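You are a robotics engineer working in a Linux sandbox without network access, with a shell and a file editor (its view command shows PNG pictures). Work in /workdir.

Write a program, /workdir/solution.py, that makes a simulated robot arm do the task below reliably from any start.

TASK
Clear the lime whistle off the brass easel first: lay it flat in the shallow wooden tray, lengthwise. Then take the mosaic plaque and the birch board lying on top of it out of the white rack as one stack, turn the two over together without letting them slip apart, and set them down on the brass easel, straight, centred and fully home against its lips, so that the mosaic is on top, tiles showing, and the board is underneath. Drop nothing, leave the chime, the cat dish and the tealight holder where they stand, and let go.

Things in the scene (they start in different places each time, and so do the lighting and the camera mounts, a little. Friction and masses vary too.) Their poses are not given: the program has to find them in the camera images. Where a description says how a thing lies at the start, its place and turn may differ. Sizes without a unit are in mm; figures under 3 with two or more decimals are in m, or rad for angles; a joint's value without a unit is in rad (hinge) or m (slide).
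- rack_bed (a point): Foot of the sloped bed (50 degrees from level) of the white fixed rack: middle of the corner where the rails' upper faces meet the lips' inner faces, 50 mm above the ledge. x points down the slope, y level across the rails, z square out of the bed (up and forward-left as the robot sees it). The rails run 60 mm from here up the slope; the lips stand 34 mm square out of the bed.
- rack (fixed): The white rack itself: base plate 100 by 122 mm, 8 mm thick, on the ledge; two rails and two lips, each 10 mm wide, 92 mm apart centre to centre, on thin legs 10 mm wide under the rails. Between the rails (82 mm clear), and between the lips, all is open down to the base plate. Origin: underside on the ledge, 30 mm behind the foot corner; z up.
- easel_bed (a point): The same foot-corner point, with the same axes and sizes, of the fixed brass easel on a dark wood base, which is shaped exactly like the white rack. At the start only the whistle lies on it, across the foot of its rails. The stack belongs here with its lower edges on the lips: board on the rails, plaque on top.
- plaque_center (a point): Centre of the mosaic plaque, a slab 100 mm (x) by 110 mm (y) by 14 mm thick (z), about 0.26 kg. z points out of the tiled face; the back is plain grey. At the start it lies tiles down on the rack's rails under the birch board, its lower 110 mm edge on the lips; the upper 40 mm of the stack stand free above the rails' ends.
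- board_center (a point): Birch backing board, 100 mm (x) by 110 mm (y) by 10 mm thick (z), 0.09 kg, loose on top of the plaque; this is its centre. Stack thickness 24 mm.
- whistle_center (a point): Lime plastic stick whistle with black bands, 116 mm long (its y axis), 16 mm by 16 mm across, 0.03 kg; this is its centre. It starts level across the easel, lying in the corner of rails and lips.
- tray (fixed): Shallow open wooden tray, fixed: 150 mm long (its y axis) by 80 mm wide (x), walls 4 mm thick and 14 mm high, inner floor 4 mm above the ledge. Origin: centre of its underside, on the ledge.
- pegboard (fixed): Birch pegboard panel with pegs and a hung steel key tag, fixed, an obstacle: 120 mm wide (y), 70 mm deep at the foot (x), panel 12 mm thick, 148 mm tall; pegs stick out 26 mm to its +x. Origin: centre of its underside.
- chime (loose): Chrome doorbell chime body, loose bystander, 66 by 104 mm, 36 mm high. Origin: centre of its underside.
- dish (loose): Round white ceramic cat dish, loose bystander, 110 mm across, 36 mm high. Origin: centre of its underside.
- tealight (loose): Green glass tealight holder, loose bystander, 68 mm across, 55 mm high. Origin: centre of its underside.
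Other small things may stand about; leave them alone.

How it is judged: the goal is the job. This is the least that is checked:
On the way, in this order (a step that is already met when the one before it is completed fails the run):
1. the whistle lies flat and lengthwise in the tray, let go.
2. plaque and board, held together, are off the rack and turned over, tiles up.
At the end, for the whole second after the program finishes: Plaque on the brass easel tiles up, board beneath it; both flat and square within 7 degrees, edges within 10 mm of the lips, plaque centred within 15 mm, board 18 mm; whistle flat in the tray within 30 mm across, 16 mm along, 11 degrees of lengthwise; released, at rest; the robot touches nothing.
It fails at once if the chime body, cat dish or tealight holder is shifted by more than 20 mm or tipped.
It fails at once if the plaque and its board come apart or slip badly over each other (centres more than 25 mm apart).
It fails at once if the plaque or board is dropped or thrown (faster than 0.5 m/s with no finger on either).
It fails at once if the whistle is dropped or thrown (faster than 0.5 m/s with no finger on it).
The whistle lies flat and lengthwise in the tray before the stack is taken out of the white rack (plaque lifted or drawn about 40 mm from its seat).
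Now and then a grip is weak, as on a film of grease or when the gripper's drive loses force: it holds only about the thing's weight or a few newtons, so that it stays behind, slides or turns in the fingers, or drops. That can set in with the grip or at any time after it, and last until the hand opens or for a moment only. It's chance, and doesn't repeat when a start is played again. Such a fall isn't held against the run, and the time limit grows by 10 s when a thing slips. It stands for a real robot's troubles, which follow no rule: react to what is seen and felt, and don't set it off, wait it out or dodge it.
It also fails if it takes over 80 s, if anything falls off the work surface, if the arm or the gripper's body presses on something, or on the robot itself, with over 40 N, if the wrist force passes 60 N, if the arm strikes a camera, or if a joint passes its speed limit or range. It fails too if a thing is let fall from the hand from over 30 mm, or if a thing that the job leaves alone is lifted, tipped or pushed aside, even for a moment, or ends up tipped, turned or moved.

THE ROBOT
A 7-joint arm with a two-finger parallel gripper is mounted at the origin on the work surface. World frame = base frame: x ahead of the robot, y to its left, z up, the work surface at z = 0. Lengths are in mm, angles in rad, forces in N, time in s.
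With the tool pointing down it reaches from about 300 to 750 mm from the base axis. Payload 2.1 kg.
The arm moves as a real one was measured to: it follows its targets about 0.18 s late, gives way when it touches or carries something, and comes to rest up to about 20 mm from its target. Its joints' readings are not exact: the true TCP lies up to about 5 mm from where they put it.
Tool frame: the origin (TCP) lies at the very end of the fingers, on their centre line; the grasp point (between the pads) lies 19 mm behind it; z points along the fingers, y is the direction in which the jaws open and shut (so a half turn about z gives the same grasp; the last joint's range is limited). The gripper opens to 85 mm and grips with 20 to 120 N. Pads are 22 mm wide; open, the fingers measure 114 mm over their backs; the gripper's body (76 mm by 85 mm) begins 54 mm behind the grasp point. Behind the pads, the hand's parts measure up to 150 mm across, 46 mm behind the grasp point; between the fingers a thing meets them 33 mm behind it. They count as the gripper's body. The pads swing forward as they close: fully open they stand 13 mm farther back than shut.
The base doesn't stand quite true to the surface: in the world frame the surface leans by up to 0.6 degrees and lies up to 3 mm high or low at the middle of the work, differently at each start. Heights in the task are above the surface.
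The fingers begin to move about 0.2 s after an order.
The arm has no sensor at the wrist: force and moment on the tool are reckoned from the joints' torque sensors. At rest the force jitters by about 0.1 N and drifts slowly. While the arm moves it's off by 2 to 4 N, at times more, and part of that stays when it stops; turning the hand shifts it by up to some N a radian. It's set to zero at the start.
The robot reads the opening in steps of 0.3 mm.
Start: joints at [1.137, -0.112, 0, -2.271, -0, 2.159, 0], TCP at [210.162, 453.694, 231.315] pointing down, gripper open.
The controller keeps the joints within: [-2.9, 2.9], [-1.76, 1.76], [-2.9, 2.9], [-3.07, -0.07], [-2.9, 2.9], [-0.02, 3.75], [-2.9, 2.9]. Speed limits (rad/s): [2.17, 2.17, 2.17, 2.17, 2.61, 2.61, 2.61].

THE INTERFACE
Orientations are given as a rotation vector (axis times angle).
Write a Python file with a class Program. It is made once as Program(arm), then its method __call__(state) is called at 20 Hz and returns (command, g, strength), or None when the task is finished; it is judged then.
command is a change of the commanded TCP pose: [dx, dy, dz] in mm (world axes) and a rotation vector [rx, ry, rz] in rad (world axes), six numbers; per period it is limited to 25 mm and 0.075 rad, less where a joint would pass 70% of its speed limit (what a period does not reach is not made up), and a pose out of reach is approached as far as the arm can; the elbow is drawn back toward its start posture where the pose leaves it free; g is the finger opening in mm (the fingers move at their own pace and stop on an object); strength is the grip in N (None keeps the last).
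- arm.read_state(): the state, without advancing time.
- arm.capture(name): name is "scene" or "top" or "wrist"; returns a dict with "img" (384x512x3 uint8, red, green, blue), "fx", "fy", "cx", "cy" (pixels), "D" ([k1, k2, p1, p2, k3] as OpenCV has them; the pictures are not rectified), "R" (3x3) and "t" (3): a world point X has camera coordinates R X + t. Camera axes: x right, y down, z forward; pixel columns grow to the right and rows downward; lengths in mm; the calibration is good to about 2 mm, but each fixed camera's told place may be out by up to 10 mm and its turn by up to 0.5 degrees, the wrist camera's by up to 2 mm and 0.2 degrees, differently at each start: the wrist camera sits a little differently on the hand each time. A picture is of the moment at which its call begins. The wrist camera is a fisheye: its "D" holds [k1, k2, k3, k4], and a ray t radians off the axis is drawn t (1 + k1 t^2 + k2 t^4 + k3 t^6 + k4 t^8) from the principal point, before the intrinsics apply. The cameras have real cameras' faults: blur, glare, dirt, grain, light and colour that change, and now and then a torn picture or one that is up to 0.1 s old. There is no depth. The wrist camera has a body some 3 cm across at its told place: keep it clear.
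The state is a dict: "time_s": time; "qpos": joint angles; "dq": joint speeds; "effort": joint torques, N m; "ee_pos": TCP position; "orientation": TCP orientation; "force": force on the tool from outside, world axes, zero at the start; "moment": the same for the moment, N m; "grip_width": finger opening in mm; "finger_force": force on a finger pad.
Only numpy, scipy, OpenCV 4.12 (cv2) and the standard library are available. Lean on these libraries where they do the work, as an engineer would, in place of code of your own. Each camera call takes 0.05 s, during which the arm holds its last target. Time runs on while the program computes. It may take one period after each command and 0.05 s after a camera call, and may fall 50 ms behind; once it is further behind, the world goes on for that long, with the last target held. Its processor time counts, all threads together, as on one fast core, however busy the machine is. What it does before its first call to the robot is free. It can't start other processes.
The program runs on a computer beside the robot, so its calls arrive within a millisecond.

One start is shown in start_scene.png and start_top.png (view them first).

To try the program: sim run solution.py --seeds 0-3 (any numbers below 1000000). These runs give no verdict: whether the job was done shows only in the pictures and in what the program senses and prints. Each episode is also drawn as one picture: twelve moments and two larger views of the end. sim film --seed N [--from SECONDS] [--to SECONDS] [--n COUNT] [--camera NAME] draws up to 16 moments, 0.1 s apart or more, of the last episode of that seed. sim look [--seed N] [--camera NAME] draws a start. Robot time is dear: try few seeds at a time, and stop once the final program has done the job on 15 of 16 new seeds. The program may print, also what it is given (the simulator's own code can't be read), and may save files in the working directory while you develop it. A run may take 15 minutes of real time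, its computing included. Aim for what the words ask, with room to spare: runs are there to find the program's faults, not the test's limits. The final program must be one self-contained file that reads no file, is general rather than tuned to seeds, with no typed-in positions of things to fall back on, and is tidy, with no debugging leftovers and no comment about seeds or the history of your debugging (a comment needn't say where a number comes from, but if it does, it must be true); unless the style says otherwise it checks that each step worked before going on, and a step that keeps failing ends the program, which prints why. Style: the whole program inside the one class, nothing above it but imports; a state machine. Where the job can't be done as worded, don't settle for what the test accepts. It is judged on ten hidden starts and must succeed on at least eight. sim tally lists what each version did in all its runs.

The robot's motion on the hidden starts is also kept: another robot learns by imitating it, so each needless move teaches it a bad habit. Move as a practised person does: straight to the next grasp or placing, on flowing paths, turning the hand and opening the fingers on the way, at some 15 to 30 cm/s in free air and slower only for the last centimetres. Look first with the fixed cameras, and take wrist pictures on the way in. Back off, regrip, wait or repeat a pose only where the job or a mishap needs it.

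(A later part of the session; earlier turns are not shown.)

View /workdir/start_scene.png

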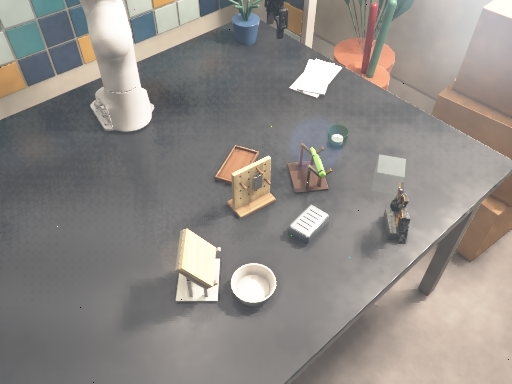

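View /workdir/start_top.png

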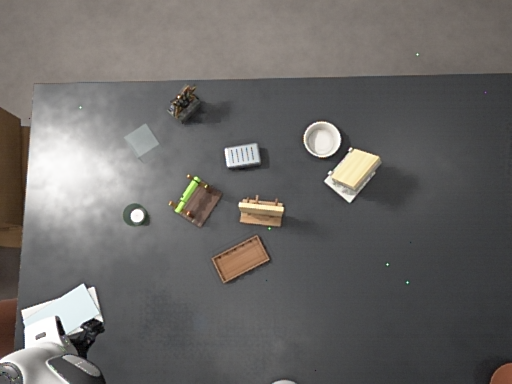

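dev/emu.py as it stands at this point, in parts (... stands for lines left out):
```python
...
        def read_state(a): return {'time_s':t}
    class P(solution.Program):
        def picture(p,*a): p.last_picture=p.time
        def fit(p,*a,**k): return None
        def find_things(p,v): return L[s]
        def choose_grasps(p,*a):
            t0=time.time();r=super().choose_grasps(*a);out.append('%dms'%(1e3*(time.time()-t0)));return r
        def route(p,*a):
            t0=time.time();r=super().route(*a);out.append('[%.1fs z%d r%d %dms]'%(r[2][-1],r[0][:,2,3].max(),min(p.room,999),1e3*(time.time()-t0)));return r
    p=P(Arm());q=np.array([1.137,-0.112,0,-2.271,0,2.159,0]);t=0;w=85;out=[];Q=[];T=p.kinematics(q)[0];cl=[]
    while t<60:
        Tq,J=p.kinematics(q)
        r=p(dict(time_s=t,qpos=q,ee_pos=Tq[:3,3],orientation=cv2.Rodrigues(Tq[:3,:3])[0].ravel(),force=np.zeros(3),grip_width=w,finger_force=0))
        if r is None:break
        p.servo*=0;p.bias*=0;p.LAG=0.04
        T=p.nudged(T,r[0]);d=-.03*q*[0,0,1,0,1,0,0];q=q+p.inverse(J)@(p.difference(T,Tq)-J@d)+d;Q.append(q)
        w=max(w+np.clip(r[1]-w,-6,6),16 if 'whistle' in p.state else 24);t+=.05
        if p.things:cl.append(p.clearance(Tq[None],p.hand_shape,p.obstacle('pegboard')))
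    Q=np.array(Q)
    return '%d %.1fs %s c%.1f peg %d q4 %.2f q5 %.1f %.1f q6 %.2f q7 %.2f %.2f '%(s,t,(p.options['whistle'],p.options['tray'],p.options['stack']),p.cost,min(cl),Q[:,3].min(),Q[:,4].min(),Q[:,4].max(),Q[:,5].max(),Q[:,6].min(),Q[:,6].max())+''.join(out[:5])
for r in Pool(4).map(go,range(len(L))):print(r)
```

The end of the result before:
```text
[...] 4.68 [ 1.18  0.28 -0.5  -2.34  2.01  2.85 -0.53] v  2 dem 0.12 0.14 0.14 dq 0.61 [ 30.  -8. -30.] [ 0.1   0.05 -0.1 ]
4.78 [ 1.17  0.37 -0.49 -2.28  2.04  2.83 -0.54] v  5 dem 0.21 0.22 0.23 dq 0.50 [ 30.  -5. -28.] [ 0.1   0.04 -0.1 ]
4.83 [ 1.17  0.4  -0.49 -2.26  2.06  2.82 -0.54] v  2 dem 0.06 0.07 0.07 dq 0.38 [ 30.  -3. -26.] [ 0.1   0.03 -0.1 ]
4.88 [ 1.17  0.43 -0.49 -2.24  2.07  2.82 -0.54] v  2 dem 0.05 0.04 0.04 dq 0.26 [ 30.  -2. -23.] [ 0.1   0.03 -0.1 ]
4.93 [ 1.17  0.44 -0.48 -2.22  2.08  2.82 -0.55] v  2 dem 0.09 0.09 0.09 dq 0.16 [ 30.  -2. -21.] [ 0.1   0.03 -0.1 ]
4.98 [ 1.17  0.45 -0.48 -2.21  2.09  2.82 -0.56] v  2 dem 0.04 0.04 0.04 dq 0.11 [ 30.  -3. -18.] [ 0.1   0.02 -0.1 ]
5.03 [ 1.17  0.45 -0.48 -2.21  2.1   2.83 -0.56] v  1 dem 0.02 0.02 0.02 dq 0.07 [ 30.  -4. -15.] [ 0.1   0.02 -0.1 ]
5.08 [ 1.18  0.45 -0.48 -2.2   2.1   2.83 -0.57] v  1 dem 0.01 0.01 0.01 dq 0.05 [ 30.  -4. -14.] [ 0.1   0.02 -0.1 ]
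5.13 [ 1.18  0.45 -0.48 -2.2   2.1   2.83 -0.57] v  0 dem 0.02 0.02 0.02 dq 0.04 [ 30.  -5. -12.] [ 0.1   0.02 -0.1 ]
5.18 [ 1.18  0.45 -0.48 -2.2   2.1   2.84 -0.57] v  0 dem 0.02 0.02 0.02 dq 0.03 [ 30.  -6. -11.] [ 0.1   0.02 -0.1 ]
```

```bash
cd /workdir/dev; python3 - <<'E'
from ed import *
import ed
sub("    SPEED, TURN_SPEED","    def __call__",'''    SPEED, TURN_SPEED, ACCELERATION, CREEP = 280.0, 1.3, 650.0, 22.0
    CLEARANCE = 30.0
    FORCE_LIMIT = 28.0
    UP = np.array([0.0, 0.0, 1.0])

    # Finger opening on the way in, grip force, and how far the TCP goes past the thing's centre.
    WHISTLE_OPENING, WHISTLE_GRIP, WHISTLE_DEPTH = 42.0, 35.0, 6.0
    STACK_OPENING, STACK_GRIP, STACK_DEPTH = 52.0, 100.0, -6.0
    SKEW = 0.22
    SEAT_GAP = (-8.0, 0.0, 2.0)  # on the bed's axes: from here the stack goes home by feel
    YAW_RANGES = {"easel": (0, 90), "rack": (0, 90), "tray": (-90, 80), "pegboard": (-60, 60)}
    MAX_TRIES = 4

    def __init__(self, arm):
        cv2.setNumThreads(1)
        self.arm = arm
        self.build_models()
        self.states = {state.__name__: state for state in (
            self.look, self.fetch_whistle, self.lay_whistle, self.find_whistle, self.fetch_stack,
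            self.grip_stack, self.carry_stack, self.seat_stack, self.inspect_stack)}
        self.tries = dict.fromkeys(self.states, 0)
        self.state = self.activity = self.trouble = None

        self.things = {}  # poses of the fixed things, and of the whistle once it has fallen
        self.grasps = {}  # for each stop, the hand's pose in the frame of the thing it holds
        self.whistle_shift = 0.0  # along the easel, from the middle
        self.whistle_laid = self.whistle_checked = False
        self.stand = "rack"  # where the stack lies, or is being taken
        self.stack_shift = np.eye(4)  # from its seat on that stand
        self.held = self.first_held = None  # the stack's pose in the hand: now, and as first seen
        self.slipped = False
        self.last_picture = -1.0

        self.opening, self.strength = 85.0, self.WHISTLE_GRIP
        self.way_out = np.zeros(3)  # the straight run with which the next move must begin
        self.time = self.reference = self.sent = None
        self.history = []
        self.bias, self.error = np.zeros(6), np.zeros(6)
        self.servo = np.eye(6)  # projects the tracking error onto the directions free of contact
        self.backlog = 0.0

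''')
sub("    def enter(","    # ------------------------------------------------------------------ moving",'''    def enter(self, state):
        if state in self.states:
            self.tries[state] += 1
            self.activity = self.states[state]()
            if self.tries[state] > self.MAX_TRIES:
                self.trouble = f"{state} keeps failing: {self.trouble}"
                state = "stopped"
        self.state = state

    def mishap(self, trouble, next_state):
        self.trouble = trouble
        if next_state != "stopped":
            print(f"{self.time:.1f} s: {trouble}; going on with {next_state}.")
        return next_state

    # ------------------------------------------------------------------ states

    def look(self):
        """Find the fixed things and choose how the hand takes each grasp."""
        found = self.find_things([self.picture("top", 3), self.picture("scene", 3)])
        missing = [name for name, (_, score) in found.items() if score < 0.3]
        if not missing:
            self.things = {name: T for name, (T, _) in found.items()}
            self.choose_grasps(("whistle", "tray", "stack", "seat"))
        yield
        return self.mishap(f"the {missing[0]} is not to be seen", "look") if missing else "fetch_whistle"

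    def fetch_whistle(self):
        """Take the whistle from the easel, or from where it fell."""
        self.opening, self.strength = self.WHISTLE_OPENING, self.WHISTLE_GRIP
        self.whistle_laid = False
        if "whistle" in self.things:
            watch = self.follow_whistle
        else:
            watch = self.tracker("easel", "easel" if self.whistle_shift == 0 else "stand")
        trouble = yield from self.travel(lambda: self.goal("whistle"), watch)
        if trouble:
            return self.mishap(trouble, "fetch_whistle")
        if not (yield from self.grip(12, 23)):
            yield from self.release(self.WHISTLE_OPENING)
            return self.mishap("the fingers have no firm hold of the whistle", "find_whistle")
        self.way_out = 75 * self.UP
        return "lay_whistle"

    def lay_whistle(self):
        """Carry the whistle to the tray and set it down on the floor."""
        load = self.placed(np.linalg.inv(self.grasps["tray"]), self.models["whistle"]["boxes"])
        track = self.tracker("tray", "tray", load)

        def watch(gone, left):
            return "the whistle slipped out" if self.width < 9 else track(gone, left)

        trouble = yield from self.travel(lambda: self.goal("tray"), watch, load)
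        if trouble:
            return self.mishap(trouble, "find_whistle" if self.width < 9 else "lay_whistle")
        felt = yield from self.touch(-self.UP, 17, 3.5)
        self.whistle_laid = felt and self.width > 9
        yield from self.release(29)
        self.way_out = 75 * self.UP
        return "fetch_stack"

    def find_whistle(self):
        """See where the whistle lies after a mishap."""
        if self.tool[2, 3] < 110:
            rise = self.reference @ self.pose((0, 0, self.tool[2, 3] - 125))
            yield from self.travel(lambda: (rise, None))
        self.opening = self.WHISTLE_OPENING
        yield from self.settle()
        seat = self.things["easel"] @ self.whistle_seat
        for camera in ("wrist", "scene", "top"):
            view = self.picture(camera)
            slack = 0 if camera == "wrist" else 12
            if self.whistle_in_tray(view, slack):
                self.whistle_checked = True
                return "fetch_stack"
            on_easel, fallen = self.spot_whistle(view, seat[2, 3]), self.spot_fallen_whistle(view)
            if on_easel is not None:
                x, y, z = self.apply(np.linalg.inv(seat), on_easel[:3, 3])
                if np.hypot(x, z) < 10 + slack and abs(y) < 30 and abs(on_easel[:3, 1] @ seat[:3, 1]) > 0.97:
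                    self.things.pop("whistle", None)
                    self.whistle_shift = float(np.clip(y, -18, 18)) if abs(y) > 5 + slack else 0.0
                    break
            if fallen is not None:
                self.things["whistle"] = fallen
                break
        else:
            self.whistle_checked = self.whistle_laid
            return self.mishap("the whistle is not to be seen", "fetch_stack" if self.whistle_laid else "find_whistle")
        if not self.choose_grasps(("whistle", "tray", "stack", "seat")):
            return self.mishap("the whistle lies where the hand cannot get at it", "stopped")
        return "fetch_whistle"

    def fetch_stack(self):
        """Check the whistle on the way out of the tray, and go to the top edge of the stack."""
        track = self.tracker("rack", "rack") if self.held is None else None
        looks = []

        def watch(gone, left):
            if gone > 60 or self.whistle_checked:
                self.opening = self.STACK_OPENING
            if self.whistle_checked:
                return track(gone, left) if track else None
            if self.tool[2, 3] > 30 and self.time > self.last_picture + 0.12:
                looks.append(self.whistle_in_tray(self.picture("wrist")))
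                self.whistle_checked = looks[-1]
            return "the whistle is not seen lying properly in the tray" if looks.count(False) > 3 else None

        trouble = yield from self.travel(lambda: self.goal("stack"), watch)
        if trouble:
            return self.mishap(trouble, "fetch_stack" if self.whistle_checked else "find_whistle")
        return "grip_stack"

    def grip_stack(self):
        """Pinch plaque and board together, and note how they sit in the hand."""
        self.strength = self.STACK_GRIP
        if not (yield from self.grip(21, 28)):
            return self.mishap("the fingers have no firm hold of both plaque and board", "inspect_stack")
        self.held = np.linalg.inv(self.tool) @ self.seat(self.stand) @ self.stack_shift
        self.held[1, 3] = 0
        self.first_held, self.slipped = None, False
        self.way_out = (self.things[self.stand] @ self.bed)[:3, :3] @ [-70, 0, 8]
        return "carry_stack"

    def carry_stack(self):
        """Draw the stack up the rails and turn it over on the way to the easel; back to the rack if it slips early."""
        from_rack, self.stand = self.stand == "rack", "easel"
        load = self.placed(self.held, self.models["stack"]["boxes"])
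        track = self.tracker("easel", "stand", load, self.check_hold)
        pushed_back = self.contact_watch()

        def watch(gone, left):
            if self.width < 21:
                return "the stack slipped out"
            early = from_rack and gone < min(130, left)
            if (early or self.first_held is None) and self.time > self.last_picture + 0.19:
                self.check_hold(self.picture("wrist"))
            if early and (self.slipped or self.pinch < self.STACK_GRIP / 3):
                return "the grip on the stack is weak"
            return pushed_back(left) or track(gone, left)

        trouble = yield from self.travel(lambda: self.goal("seat"), watch, load)
        if trouble in (None, "contact"):
            return "seat_stack"
        distances = {name: np.linalg.norm((self.tool - self.seat(name))[:3, 3]) for name in ("rack", "easel")}
        nearest = min(distances, key=distances.get)
        if self.width < 21:
            self.stand = nearest
            if distances[nearest] > 170:
                return self.mishap("the stack fell on the way, and lying flat it is too wide to grip", "stopped")
            return self.mishap(trouble, "inspect_stack")
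        if trouble != "the grip on the stack is weak":
            return self.mishap(trouble, "carry_stack")
        self.stand = "rack"
        self.mishap(trouble, "seat_stack")
        pushed_back = self.contact_watch()
        yield from self.travel(lambda: self.goal("seat"), lambda gone, left: pushed_back(left), load)
        return "seat_stack"

    def seat_stack(self):
        """Slide the stack down the rails until the lips push back."""
        home = (self.things[self.stand] @ self.bed)[:3, :3] @ [0.97, 0, -0.24]
        felt = yield from self.touch(home, 22, 5.0)
        if not felt and self.width > 21 and self.stand == "easel" and not self.slipped:
            self.way_out = -70 * home
            return self.mishap("the easel's lips were not felt", "carry_stack")
        return "inspect_stack"

    def inspect_stack(self):
        """Let go, withdraw, and see how the stack lies on its stand."""
        yield from self.release(self.STACK_OPENING)
        depth = self.apply(np.linalg.inv(self.reference), self.seat(self.stand)[:3, 3])[2]
        if depth < 70:
            clear = self.reference @ self.pose((0, 0, depth - 85))
            yield from self.travel(lambda: (clear, None))
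        yield from self.settle()
        shifts = []
        for _ in range(3):
            shift = self.measure_stack(self.picture("wrist"))
            if shift is not None:
                shifts.append(shift)
                if self.stand == "easel" and np.all(np.abs(shift) < (14, 8, 0.09)):
                    return "done"
            yield
        if not shifts:
            return self.mishap(f"the stack is not to be seen on the {self.stand}", "stopped")
        x, y, turn = np.median(shifts, axis=0)
        self.stack_shift = self.pose((min(x, 0) if x < -10 else 0, y, 0), (0, 0, turn if abs(turn) > 0.06 else 0))
        if self.stand == "easel":
            return self.mishap("the stack is not straight and centred on the easel", "fetch_stack")
        return "fetch_stack"

    # ------------------------------------------------------------------ grasps

    def slope_grasp(self, depth, side, skew=0.0):
        """Fingers down the slope and jaws square to the bed, in the frame of a thing lying on a stand.

        side: which way round the hand is; skew: its lean to one side, about the jaws' axis.
        """
        grasp = np.array([[0, 0, 1, 0], [side, 0, 0, 0], [0, side, 0, 0], [0, 0, 0, 1.0]])
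        return self.pose((depth - 18 * abs(skew), 0, 0), (0, 0, skew)) @ grasp

    def top_grasp(self, side, lean=0.0, along=0.0):
        """Fingers down and jaws across the whistle, in the frame of a whistle lying flat."""
        grasp = np.array([[0, side, 0, 0], [side, 0, 0, 0], [0, 0, -1, 0], [0, 0, 0, 1.0]])
        return self.pose((0, along, 11 * abs(np.sin(lean)) - self.WHISTLE_DEPTH), (lean, 0, 0)) @ grasp

    def seat(self, stand):
        """Where the stack belongs on a stand: board up on the rack, turned over on the easel."""
        return self.things[stand] @ self.stack_seat @ self.pose(rotvec=(np.pi * (stand == "easel"), 0, 0))

    def goal(self, stop, grasp=None):
        """The hand's pose at a stop of the job, and the straight run into it, given backward.

        With a grasp given, this is a rehearsal of that grasp.
        """
        if stop == "seat":
            stand = self.stand if grasp is None else "easel"
            bed = (self.things[stand] @ self.bed)[:3, :3]
            T = self.seat(stand) @ (np.linalg.inv(self.held) if grasp is None else grasp)
            return self.nudged(T, np.r_[bed @ self.SEAT_GAP, 0, 0, 0]), bed @ [-70, 0, 40]
        grasp = self.grasps[stop] if grasp is None else grasp
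        if stop == "tray":
            return self.things["tray"] @ self.pose((0, 0, 20)) @ grasp, 75 * self.UP
        if stop == "stack":
            T = self.seat(self.stand) @ self.stack_shift @ grasp
        elif "whistle" in self.things:
            T = self.things["whistle"] @ grasp
        else:
            T = self.things["easel"] @ self.whistle_seat @ self.pose((0, self.whistle_shift, 0)) @ grasp
        return T, -100 * T[:3, 2]

    def grasp_options(self, stop, chosen):
        """The (grasp, extra cost) pairs open at a stop, after those chosen for the stops before it."""
        if stop == "seat":
            return [(chosen["stack"], 0)]
        if stop == "stack":
            return [(self.slope_grasp(self.STACK_DEPTH, side, skew), 2.5 * (skew != 0))
                    for side in (1, -1) for skew in (0, self.SKEW, -self.SKEW)]
        if stop == "tray":
            grasp = chosen["whistle"] if "whistle" in self.things else self.top_grasp(1)
            return [(self.pose(rotvec=(0, 0, turn)) @ grasp, 0) for turn in (0, np.pi)]
        if "whistle" not in self.things:
            return [(self.slope_grasp(self.WHISTLE_DEPTH, side), 0) for side in (1, -1)]
        options = []
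        obstacles = [self.obstacle("pegboard"), self.obstacle("rack"), (self.things["easel"], self.sketches["stand"])]
        for side in (1, -1):
            for lean, along in itertools.product((0, 0.4, -0.4, 0.7, -0.7), (0, -25, 25)):
                grasp = self.top_grasp(side, lean, along)
                way_in = np.array([self.things["whistle"] @ grasp @ self.pose((0, 0, -d)) for d in (0, 25, 50, 75)])
                if all(self.clearance(way_in, self.hand_shape, obstacle) > 4 for obstacle in obstacles):
                    options.append((grasp, 3 * abs(lean) + abs(along) / 25))
                    break
        return options

    def choose_grasps(self, stops):
        """Pick the grasps that need least joint travel, within the joints' ranges and clear of the pegboard."""
        plans = [(0.0, {}, self.reference, self.joints)]
        for stop in stops:
            longer = []
            for cost, chosen, start, joints in plans:
                way_out = -70 * start[:3, 2] if stop == "seat" else 75 * self.UP * bool(chosen)
                for grasp, extra in self.grasp_options(stop, chosen):
                    goal, way_in = self.goal(stop, grasp)
                    effort, _, reached = self.best_turn(start, goal, way_out, way_in, joints)
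                    extra += max(0, 20 - self.clearance(goal[None], self.hand_shape, self.obstacle("pegboard"))) / 3
                    longer.append((cost + effort + extra, {**chosen, stop: grasp}, goal, reached))
            plans = sorted(longer, key=lambda plan: plan[0])[:7 if stop == "stack" else 2]
        if plans:
            self.grasps = plans[0][1]
        return bool(plans)

''')
rep('''            self.history = [(-1.0, self.tool)]
''','''            self.history = [(-1.0, self.tool)]
        ahead = self.inverse(self.kinematics(self.joints)[1]) @ self.difference(self.reference, self.tool)
        self.to_joints = self.inverse(self.kinematics(self.joints + ahead)[1])
''')
sub("    def command(","    # ------------------------------------------------------------------ paths",'''    def command(self):
        """The step to the reference, with PI feedback on the error that is left after the arm's lag."""
        while len(self.history) > 1 and self.history[1][0] <= self.time - self.LAG:
            del self.history[0]
        self.error = self.servo @ self.difference(self.history[0][1], self.tool)
        if self.backlog < 1.5:
            self.bias += 3.0 * self.elapsed * self.error
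        self.history.append((self.arm.read_state()["time_s"], self.reference))
        step = self.difference(self.nudged(self.reference, self.bias + 0.3 * self.error), self.sent)
        self.backlog = self.demand(step)
        step /= max(1.0, self.backlog)
        self.sent = self.nudged(self.sent, step)
        return step

    def demand(self, step):
        """A step's size as a share of what the arm takes in one period."""
        return max(np.linalg.norm(step[:3]) / 24.5, np.linalg.norm(step[3:]) / 0.074,
                   np.max(np.abs(self.to_joints @ step) / (0.66 * self.JOINT_SPEED * self.PERIOD)))

    def travel(self, goal, watch=None, load=()):
        """Move on a smooth path to a goal that may shift on the way. Returns what cut the move short, or None.

        goal() gives the pose and the straight run into it; with None for the run, the whole move is straight.
        watch(gone, left) is called each period and may return True to pause, or a reason to stop.
        """
        planned, way_in = goal()
        poses, distance, times = self.route(self.reference, planned, self.way_out, way_in, load)
        self.way_out, self.servo = np.zeros(3), np.eye(6)
        clock, shift = 0.0, np.zeros(6)
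        deadline = self.time + 2 * times[-1] + 3
        force_limit = max(self.FORCE_LIMIT, np.linalg.norm(self.force) + 5)

        def pose_at(t):
            index = np.interp(t, times, np.arange(len(times)))
            i = min(int(index), len(times) - 2)
            T = self.nudged(poses[i], (index - i) * self.difference(poses[i + 1], poses[i]))
            return self.nudged(T, shift * min(1.0, 2 * t / times[-1]))

        while clock < times[-1]:
            if np.linalg.norm(self.force) > force_limit:
                if way_in is not None:
                    back = pose_at(clock - 1.0)
                    self.reference = self.tool
                    yield from self.travel(lambda: (back, None))
                return "the hand ran into something"
            if self.time > deadline:
                return "the arm does not follow its path"
            gone = np.interp(clock, times, distance)
            left = distance[-1] - gone
            verdict = watch(gone, left) if watch else None
            if isinstance(verdict, str):
                return verdict
            shift += 0.35 * (self.difference(goal()[0], planned) - shift)
            off_track = left < 70 and np.linalg.norm(self.error * [1, 1, 1, 100, 100, 100]) > 16
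            if not verdict:
                demand = self.demand(self.difference(pose_at(clock + self.elapsed), pose_at(clock)))
                clock += self.elapsed / max(1.0, demand / 0.95) / (3 if off_track or self.backlog > 1.5 else 1)
            self.reference = pose_at(clock)
            yield
        self.reference = goal()[0]
        return None

    def settle(self):
        """Let the arm catch up with its reference."""
        deadline = self.time + 0.7
        while self.time < deadline and np.linalg.norm((self.tool - self.reference)[:3, 3]) > 3.5:
            yield

    def touch(self, direction, reach, force):
        """Creep along a direction until something pushes back, and ease off. Returns whether it did."""
        self.servo = np.eye(6)
        self.servo[:3, :3] -= np.outer(direction, direction)
        start, calm = self.reference, self.force
        gone, felt = 0.0, False
        while not felt and gone < reach + 2 * self.CREEP * self.LAG:
            gone += self.CREEP * self.elapsed
            self.reference = self.nudged(start, np.r_[min(gone, reach) * direction, 0, 0, 0])
            yield
            felt = (calm - self.force) @ direction > force
        self.servo = np.zeros((6, 6))
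        ahead = (self.reference - self.tool)[:3, 3] @ direction
        self.reference = self.nudged(self.reference, np.r_[-max(ahead - 2, 0) * direction, 0, 0, 0])
        return felt

    def contact_watch(self):
        """A watch on the last stretch to a stand: a stack that has slid in the fingers meets the lips early."""
        calm = self.force

        def pushed_back(left):
            nonlocal calm
            if left > 45:
                calm = self.force
            elif (calm - self.force) @ (self.things[self.stand] @ self.bed)[:3, 0] > 9:
                self.reference = self.tool
                return "contact"
            return None

        return pushed_back

    def grip(self, thinnest, thickest):
        """Shut the fingers. Returns whether they stopped, pressing firmly, on a thing of the right thickness."""
        yield from self.settle()
        self.opening = 0.0
        deadline, widths = self.time + 1.3, [self.width]
        while self.time < deadline and self.width > thinnest:
            yield
            widths.append(self.width)
            if self.width < thickest + 4:
                self.servo = np.zeros((6, 6))
            if self.width < thickest and self.pinch > self.strength / 2 and np.ptp(widths[-3:]) < 0.5:
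                return self.width > thinnest
        return False

    def release(self, opening):
        self.opening = opening
        deadline = self.time + 1.2
        while self.time < deadline and self.width < opening - 5:
            yield

''')
sub("    def route(","        body = self.shape(",'''    def route(self, start, goal, way_out, way_in, load):
        """Poses along the lowest arc that clears the fixed things, with their distances and times."""
        if way_in is None:
            points = np.linspace(start[:3, 3], goal[:3, 3], 40)
            distance = self.arc_length(points)
            poses = self.swing(start, goal, (self.rolls(start, goal)[0], 0), points, np.linspace(0, 1, 40))
            return poses, distance, self.timing(poses, distance, 2 * self.CREEP)
        if not way_out.any():
            way_in = way_in * min(1.0, 0.7 * np.linalg.norm((start - goal)[:3, 3]) / np.linalg.norm(way_in))
        turn = self.best_turn(start, goal, way_out, way_in, self.joints)[1]
''')
i=ed.s.index("        body = self.shape(");j=ed.s.index("    @staticmethod\n    def arc_length")
blk=ed.s[i:j].replace("leave","way_out").replace("arrive","way_in").replace(" roll, "," turn, ").replace("self.room, poses","_, poses")
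blk=blk.replace("        control = [start[:3, 3]] + ([a - way_out / 2, a] if way_out.any() else []) + middle + [b, b - way_in / 2, goal[:3, 3]]","        leaving = [a - way_out / 2, a] if way_out.any() else []\n        control = [start[:3, 3], *leaving, *middle, b, b - way_in / 2, goal[:3, 3]]")
ed.s=ed.s[:i]+blk+ed.s[j:]
sub("    def swing(","        poses = np.tile",'''    def swing(start, goal, turn, points, progress):
        """Poses at the points, turning from start to goal.

        turn: the roll about the fingers' axis, and a passing lean of the hand to one side of the arm's plane.
        """
        roll, lean = turn
        first, last = Rotation.from_matrix(start[:3, :3]), Rotation.from_matrix(goal[:3, :3])
        tilt = (first.inv() * last * Rotation.from_rotvec([0, 0, -roll])).as_rotvec()
        outward = points * [1, 1, 0] / np.hypot(*points.T[:2])[:, None]
        rotations = (Rotation.from_rotvec(outward * lean * np.sin(np.pi * progress)[:, None]) * first
                     * Rotation.from_rotvec(np.outer(progress, tilt))
                     * Rotation.from_rotvec(np.outer(progress, [0, 0, roll])))
''')
rep("turn.as_matrix(), points","rotations.as_matrix(), points")
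sub("    def best_roll(","    def kinematics",'''    def best_turn(self, start, goal, way_out, way_in, joints):
        """The cost, manner (see swing) and final joints of the best way to turn the hand during a move."""
        def rehearse(turn):
            poses, distance = self.arc(start, goal, way_out, way_in, turn, 160)
            times = self.timing(poses, distance, self.CREEP)
            q, travel, margin, singular = joints, np.zeros(7), np.full(7, np.inf), 0.0
            for i in np.searchsorted(times, np.arange(0.2, times[-1] + 0.6, 0.2)):
                reached, J = self.kinematics(q)
                drift = -0.12 * q * [0, 0, 1, 0, 1, 0, 0]  # the controller's pull on the elbow
                step = self.inverse(J) @ (self.difference(poses[min(i, len(poses) - 1)], reached) - J @ drift) + drift
                step /= max(1.0, np.abs(step).max() / 0.4)
                q, travel = q + step, travel + np.abs(step)
                margin = np.min([margin, q - self.JOINT_LOW, self.JOINT_HIGH - q], axis=0)
                singular += max(0, 0.11 - np.linalg.svd(J.T * ([0.003] * 3 + [1] * 3), compute_uv=False)[-1])
            cost = np.linalg.norm(travel) + 15 * np.maximum(self.JOINT_MARGIN - margin, 0).sum() + 20 * singular
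            return cost + abs(turn[1]), turn, q, singular

        best = min((rehearse((roll, 0.0)) for roll in self.rolls(start, goal)), key=lambda result: result[0])
        if best[3] > 0.03:
            best = min([best] + [rehearse((best[1][0], lean)) for lean in (0.3, -0.3)], key=lambda result: result[0])
        return best[:3]

''')
sub("    def tracker(","    # ------------------------------------------------------------------ models",'''    def tracker(self, name, model, load=(), also=None):
        """A watch for travel() that refines a fixed thing's pose from wrist pictures on the way in.

        It holds the hand off until two pictures agree. also(view) is given each picture too.
        """
        sightings, agreed, misses = [], False, 0

        def watch(gone, left):
            nonlocal agreed, misses
            hold_off = left < 60 and not agreed
            if not 12 < left < 190 or self.time < self.last_picture + 0.24:
                return hold_off and left > 12
            view = self.picture("wrist")
            reach = (9, 9, 5, 0.05) if agreed else (22, 22, 7, 0.12)
            others = self.placed(self.tool, self.hand(self.width) + list(load))
            result = self.fit(view, self.models[model], self.things[name], (0, 1, 2, 5), reach, others)
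            if result and result[1] > self.LEAST_SHARE:
                sightings.append(np.r_[result[0][:3, 3], self.yaw(result[0])])
                agreed = agreed or len(sightings) > 1 and np.linalg.norm(sightings[-1] - sightings[-2]) < 4
                x, y, z, yaw = np.median(sightings[-3:], axis=0)
                self.things[name] = self.pose((x, y, z), (0, 0, yaw))
            if also:
                also(view)
            misses += hold_off
            return f"the wrist camera does not find the {name}" if misses > 6 else hold_off

        return watch

    def check_hold(self, view):
        """Compare the stack's pose in the hand with how it was first seen, and follow it once it has slipped."""
        hand = self.placed(self.tool, self.hand(self.width))
        model, axes = self.models["stack"], (0, 1, 5, 2)
        if self.first_held is None:
            result = self.fit(view, model, self.tool @ self.held, axes, (1.5, 8, 0.02, 2), hand)
            if result and result[1] > self.LEAST_SHARE:
                self.held = self.held @ self.pose(((np.linalg.inv(self.tool @ self.held) @ result[0])[:3, 3] * [0, 1, 0]))
        result = self.fit(view, model, self.tool @ self.held, axes, (16, 10, 0.3, 2), hand)
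        if result is None or result[1] < self.LEAST_SHARE:
            return
        seen = np.linalg.inv(self.tool) @ result[0]
        if self.first_held is None:
            self.first_held = seen
        change = np.linalg.inv(self.first_held) @ seen
        change = np.r_[change[:2, 3], self.yaw(change)]
        spread = np.linalg.inv(result[2] + np.diag([1e-3, 1e-3, 1, 1e-3]))[:3, :3]
        if change @ np.linalg.solve(spread, change) > 4.0 ** 2:
            self.slipped, self.strength = True, 120.0
        if self.slipped:
            step = np.linalg.inv(self.held) @ seen
            self.held = self.held @ self.pose(0.7 * step[:3, 3] * [1, 1, 0], (0, 0, 0.7 * self.yaw(step)))

    def measure_stack(self, view):
        """How far the stack lies from its seat (down the slope, sideways, turned), or None if it is not seen."""
        hand = self.placed(self.tool, self.hand(self.width))
        stand, stack = self.models["stand"], self.models["stack"]
        result = self.fit(view, stand, self.things[self.stand], (0, 1, 2, 5), (7, 7, 3, 0.04),
                          hand + self.placed(self.seat(self.stand), stack["boxes"]))
        if result and result[1] > self.LEAST_SHARE:
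            self.things[self.stand] = result[0]
        seat = self.seat(self.stand)
        result = self.fit(view, stack, seat, (0, 1, 2, 5), (8, 25, 4, 0.2),
                          hand + self.placed(self.things[self.stand], stand["boxes"]))
        if result is None or result[1] < 1.5 * self.LEAST_SHARE:
            return None
        shift = np.linalg.inv(seat) @ result[0]
        return np.r_[shift[:2, 3], self.yaw(shift)]

    def lime_bars(self, view, height):
        """The narrow lime patches on the table, largest first, as (pose, length) on a level plane."""
        mask = (self.colour_maps(view)[0] > 0.6).astype(np.uint8)
        mask = cv2.morphologyEx(mask, cv2.MORPH_OPEN, np.ones((2, 2), np.uint8), anchor=(0, 0)) & mask
        count, labels, stats, _ = cv2.connectedComponentsWithStats(cv2.dilate(mask, np.ones((5, 5), np.uint8)))
        bars = []
        for label in 1 + np.argsort(-stats[1:, cv2.CC_STAT_AREA])[:4]:
            pixels = np.argwhere((labels == label) & (mask > 0))[:, ::-1]
            if len(pixels) < 25:
                continue
            points = self.unproject(view, pixels, height)[:, :2]
            direction = np.linalg.eigh(np.cov(points.T))[1][:, 1]
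            across = np.array([direction[1], -direction[0]])
            (x0, y0), (x1, y1) = np.percentile(points @ np.c_[across, direction], [0.5, 99.5], axis=0)
            centre = across * (x0 + x1) / 2 + direction * (y0 + y1) / 2
            if x1 - x0 < 40 and 25 < y1 - y0 < 145 and 250 < np.hypot(*centre) < 800:
                bars.append((self.pose((*centre, height), (0, 0, np.arctan2(across[1], across[0]))), y1 - y0))
        return bars

    def whistle_in_tray(self, view, slack=0):
        """Whether as much of the whistle as shows lies lengthwise, near the middle of the tray."""
        tray = self.things["tray"]
        for T, length in self.lime_bars(view, tray[2, 3] + 15):
            T = np.linalg.inv(tray) @ T
            ends = self.apply(T, np.outer([-length / 2, length / 2], [0, 1, 0]))
            straight = abs(T[0, 1]) < (0.12 if length > 90 else 0.25)
            if straight and np.all(np.abs(ends[:, :2]) < np.array([20, 70]) + slack):
                return length > 90 or self.whistle_laid
        return False

    def spot_whistle(self, view, height):
        """The pose of a whistle lying level at a height, if all of it shows."""
        return next((T for T, length in self.lime_bars(view, height) if length > 85), None)

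    def spot_fallen_whistle(self, view):
        """The pose of a whistle lying on the table, the tray or a stand's base plate."""
        table = (self.things["easel"][2, 3] + self.things["tray"][2, 3]) / 2
        T = self.spot_whistle(view, table + 10)
        if T is None:
            return None
        along = np.arange(-57.5, 58, 2.5)
        points, support = self.apply(T, np.outer(along, [0, 1, 0])), np.zeros(len(along))
        for name in self.YAW_RANGES:
            for B, half in self.models[name]["boxes"]:
                inside = np.abs(self.apply(np.linalg.inv(self.things[name] @ B), points))[:, :2] < half[:2] + 1
                if B[2, 3] + half[2] < 15:
                    support = np.maximum(support, inside.all(1) * (B[2, 3] + half[2]))
        # Its middle rests on the highest line between a support to one side and one to the other.
        (a, ha), (b, hb) = ((np.abs(along[side]), support[side]) for side in (along < 0, along > 0))
        rest = np.max((np.outer(ha, b) + np.outer(a, hb)) / np.add.outer(a, b))
        raised = self.spot_whistle(view, table + rest + 10)
        return self.nudged(T if raised is None else raised, np.array([0, 0, -2, 0, 0, 0]))

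    def follow_whistle(self, gone, left):
        """A watch for travel() that refines a fallen whistle's pose on the way in."""
        if 45 < left < 200 and self.time > self.last_picture + 0.2:
            T, old = self.spot_fallen_whistle(self.picture("wrist")), self.things["whistle"]
            if T is not None and np.linalg.norm((T - old)[:3, 3]) < 45:
                self.things["whistle"] = T @ self.pose(rotvec=(0, 0, np.pi * (T[:3, 1] @ old[:3, 1] < 0)))

''')
rep("    MAX_TRIES = 4\n","    LEAST_SHARE = 0.22  # of a model's edges that a picture must show\n    MAX_TRIES = 4\n")
rep("    def box(self, x, y, z",'''    @staticmethod
    def yaw(T):
        return np.arctan2(T[1, 0], T[0, 0])

    def box(self, x, y, z''')
rep("    @staticmethod\n    def hidden(",'''    def unproject(self, view, pixels, height):
        """Where the pixels' rays meet a level plane."""
        K = np.array([[view["fx"], 0, view["cx"]], [0, view["fy"], view["cy"]], [0, 0, 1]])
        undistort = cv2.fisheye.undistortPoints if len(view["D"]) == 4 else cv2.undistortPoints
        flat = undistort(np.ascontiguousarray(pixels[:, None], float), K, view["D"])[:, 0]
        rays, eye = np.c_[flat, np.ones(len(flat))] @ view["R"], self.eye(view)
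        return eye + rays * ((height - eye[2]) / np.minimum(rays[:, 2:], -0.05))

    @staticmethod
    def hidden(''')
rep('16.0) for name in self.YAW_RANGES}','16.0) for name in (*self.YAW_RANGES, "stand")}')
rep("        return [np.clip(m, 0, 1) for m in (np.minimum(2 * (g - r), (g - b) / 2.5), (r - g) / 1.2, (r - b) / 1.5)]","        lime = np.min([1.5 * (g - r), (g - b) / 2.5, r - b], axis=0)\n        return [np.clip(m, 0, 1) for m in (lime, (r - g) / 1.2, (r - b) / 1.5)]")
rep("np.hypot(4 * grain, 0.15)","np.hypot(4 * grain, 0.014 * np.median(img[100:290:3, 120:400:3, 0]))")
rep("        mask = cv2.morphologyEx(mask, cv2.MORPH_OPEN, np.ones((2, 2), np.uint8), anchor=(0, 0)) & mask\n","        mask = cv2.medianBlur(mask, 3)\n")
rep("count, labels, stats, _","_, labels, stats, _")
save()
E
cd ..; python3 - <<'E'
s=open('/workdir/dev/emu.py').read()
s=s.replace("def fit(p,*a,**k): return None","""def fit(p,v,m,T,*a,**k): return T,.6,np.eye(4)
        def whistle_in_tray(p,*a): return True
        def touch(p,*a):
            yield
            return True
        def best_turn(p,*a):
            r=super().best_turn(*a);p.lt=r;return r""").replace("finger_force=0","finger_force=100")
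s=s.replace("'[%.1fs z%d r%d %dms]'%(r[2][-1],r[0][:,2,3].max(),min(p.room,999),","'[%.1fs z%d c%.1f l%.1f %dms]'%(r[2][-1],r[0][:,2,3].max(),p.lt[0],p.lt[1][1],")
s=s.replace("(p.options['whistle'],p.options['tray'],p.options['stack']),p.cost","(p.grasps['stack'][2,1].round().item(),p.grasps['stack'][1,2].round(1).item()),min(sv)").replace("c%.1f peg","sv%.2f peg").replace("cl=[]","cl=[];sv=[]").replace("Q.append(q)","Q.append(q);sv.append(np.linalg.svd(J.T*([.003]*3+[1]*3))[1][-1])")
open('/workdir/dev/emu.py','w').write(s)
E
OMP_NUM_THREADS=1 python3 dev/emu.py | grep -v Done
```

```text
0 16.6s (-1.0, 0.2) sv0.19 peg 129 q4 -2.74 q5 -0.0 1.8 q6 2.82 q7 -1.45 2.37 396ms[3.8s z231 c3.6 l0.0 10ms][3.3s z125 c1.9 l0.0 13ms][3.6s z167 c2.6 l0.0 21ms][3.8s z185 c3.3 l0.0 26ms]
1 16.3s (1.0, 0.0) sv0.11 peg 40 q4 -2.62 q5 -0.0 2.0 q6 3.01 q7 -0.66 2.43 220ms[2.9s z231 c3.6 l0.0 6ms][2.6s z153 c3.0 l0.0 10ms][3.9s z221 c2.6 l0.0 17ms][4.4s z256 c4.0 l0.0 24ms]
2 16.1s (1.0, 0.0) sv0.13 peg 68 q4 -2.84 q5 -2.1 0.7 q6 2.98 q7 -0.80 0.28 237ms[3.9s z231 c3.3 l0.0 7ms][3.3s z125 c2.7 l0.0 13ms][2.6s z166 c3.9 l-0.3 12ms][4.1s z182 c2.9 l0.0 26ms]
3 16.0s (1.0, 0.0) sv0.18 peg 52 q4 -2.64 q5 -0.0 1.5 q6 2.86 q7 -0.44 2.47 202ms[3.3s z231 c2.7 l0.0 6ms][2.7s z125 c2.5 l0.0 7ms][3.7s z188 c2.3 l0.0 14ms][4.1s z289 c3.1 l0.0 27ms]
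4 16.9s (-1.0, 0.0) sv0.05 peg 42 q4 -2.86 q5 -0.2 1.2 q6 2.86 q7 -1.83 2.62 207ms[3.8s z231 c3.2 l0.0 9ms][3.3s z125 c3.0 l0.0 17ms][3.2s z166 c2.6 l0.0 8ms][4.4s z289 c3.5 l0.0 35ms]
5 16.6s (1.0, -0.2) sv0.12 peg 95 q4 -2.58 q5 0.0 2.2 q6 3.01 q7 -0.71 2.53 322ms[2.9s z231 c3.1 l0.3 18ms][3.0s z153 c3.5 l0.0 13ms][3.8s z167 c2.4 l0.0 18ms][4.4s z256 c3.3 l0.0 37ms]
6 16.9s (-1.0, 0.0) sv0.27 peg 38 q4 -2.57 q5 -0.0 1.2 q6 2.78 q7 -0.57 2.73 292ms[4.6s z253 c3.3 l0.0 23ms][2.9s z220 c2.4 l0.0 22ms][2.9s z166 c2.3 l0.0 10ms][4.4s z256 c5.0 l0.0 42ms]
7 16.1s (1.0, 0.0) sv0.20 peg 86 q4 -2.67 q5 -0.0 1.4 q6 2.88 q7 -0.42 2.47 250ms[2.9s z231 c2.4 l0.0 10ms][3.0s z153 c3.3 l0.0 16ms][3.4s z188 c2.4 l0.0 16ms][4.5s z222 c3.2 l0.0 32ms]
8 16.7s (-1.0, 0.0) sv0.25 peg 49 q4 -2.64 q5 -0.1 1.2 q6 2.76 q7 -1.16 2.54 141ms[4.4s z231 c3.5 l0.0 7ms][3.1s z125 c1.9 l0.0 8ms][3.0s z166 c1.8 l0.0 5ms][4.1s z222 c3.4 l0.0 28ms]
9 16.5s (1.0, 0.0) sv0.26 peg 73 q4 -2.64 q5 -0.0 1.3 q6 2.76 q7 -0.57 2.58 182ms[3.3s z231 c2.5 l0.0 6ms][2.5s z125 c2.5 l0.0 10ms][4.0s z188 c2.4 l0.0 16ms][4.4s z222 c3.2 l0.0 27ms]
10 17.8s (-1.0, 0.0) sv0.17 peg 44 q4 -2.50 q5 -0.2 1.4 q6 2.90 q7 -1.40 2.61 239ms[4.8s z231 c3.7 l0.0 8ms][3.4s z186 c2.3 l0.0 18ms][3.4s z166 c2.2 l0.0 12ms][4.1s z256 c3.7 l0.0 26ms]
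11 16.4s (-1.0, 0.0) sv0.08 peg 102 q4 -2.86 q5 -0.2 2.2 q6 3.12 q7 -1.50 2.62 322ms[3.7s z231 c3.1 l0.0 7ms][3.3s z125 c2.8 l0.0 13ms][3.7s z166 c4.9 l0.3 20ms][3.6s z182 c4.1 l0.0 25ms]
12 16.0s (1.0, 0.0) sv0.09 peg 36 q4 -2.52 q5 -0.0 1.7 q6 3.24 q7 -0.41 2.54 226ms[3.1s z231 c2.9 l0.0 8ms][2.8s z125 c3.5 l0.0 10ms][3.4s z188 c2.3 l0.0 13ms][4.3s z256 c4.1 l0.0 31ms]
13 15.8s (1.0, 0.0) sv0.16 peg 81 q4 -2.55 q5 0.0 2.0 q6 2.92 q7 -0.64 2.51 293ms[3.1s z231 c2.8 l0.3 18ms][2.5s z153 c3.0 l0.0 13ms][3.7s z188 c2.2 l0.0 20ms][4.1s z222 c3.6 l0.0 36ms]
14 15.3s (1.0, 0.0) sv0.16 peg 84 q4 -2.75 q5 -0.0 1.7 q6 2.87 q7 -0.81 2.50 328ms[3.0s z231 c3.7 l0.0 10ms][2.5s z153 c2.8 l0.0 15ms][3.4s z188 c2.3 l0.0 25ms][4.1s z189 c3.7 l0.0 41ms]
15 17.3s (-1.0, 0.0) sv0.24 peg 26 q4 -2.65 q5 -0.1 1.4 q6 2.81 q7 -1.81 2.66 296ms[4.1s z231 c3.1 l0.0 11ms][3.5s z125 c2.3 l0.0 24ms][3.3s z166 c2.3 l0.0 18ms][4.2s z222 c4.1 l0.0 41ms]
16 15.5s (1.0, 0.0) sv0.16 peg 89 q4 -2.59 q5 -0.0 1.8 q6 2.88 q7 -0.67 2.46 225ms[2.8s z231 c2.7 l0.0 9ms][3.2s z125 c3.3 l0.0 8ms][3.0s z188 c2.2 l0.0 12ms][4.2s z222 c3.7 l0.0 20ms]
17 17.5s (-1.0, 0.0) sv0.25 peg 32 q4 -2.62 q5 -0.1 1.2 q6 2.80 q7 -1.84 2.57 188ms[4.2s z231 c3.2 l0.0 7ms][3.6s z186 c2.3 l0.0 17ms][3.4s z166 c2.2 l0.0 11ms][4.2s z323 c3.4 l0.0 27ms]
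18 15.2s (1.0, 0.0) sv0.15 peg 70 q4 -2.81 q5 -1.1 1.0 q6 3.22 q7 -2.48 0.18 247ms[3.0s z231 c3.4 l0.0 6ms][3.5s z153 c3.2 l0.0 15ms][2.5s z166 c1.7 l0.0 6ms][3.9s z182 c3.6 l0.0 26ms]
19 16.3s (1.0, 0.0) sv0.23 peg 10 q4 -2.65 q5 -0.0 1.3 q6 2.75 q7 -0.46 2.54 202ms[3.3s z231 c2.6 l0.0 7ms][2.5s z153 c2.6 l0.0 9ms][3.9s z188 c2.3 l0.0 15ms][4.3s z289 c3.2 l0.0 28ms]
```

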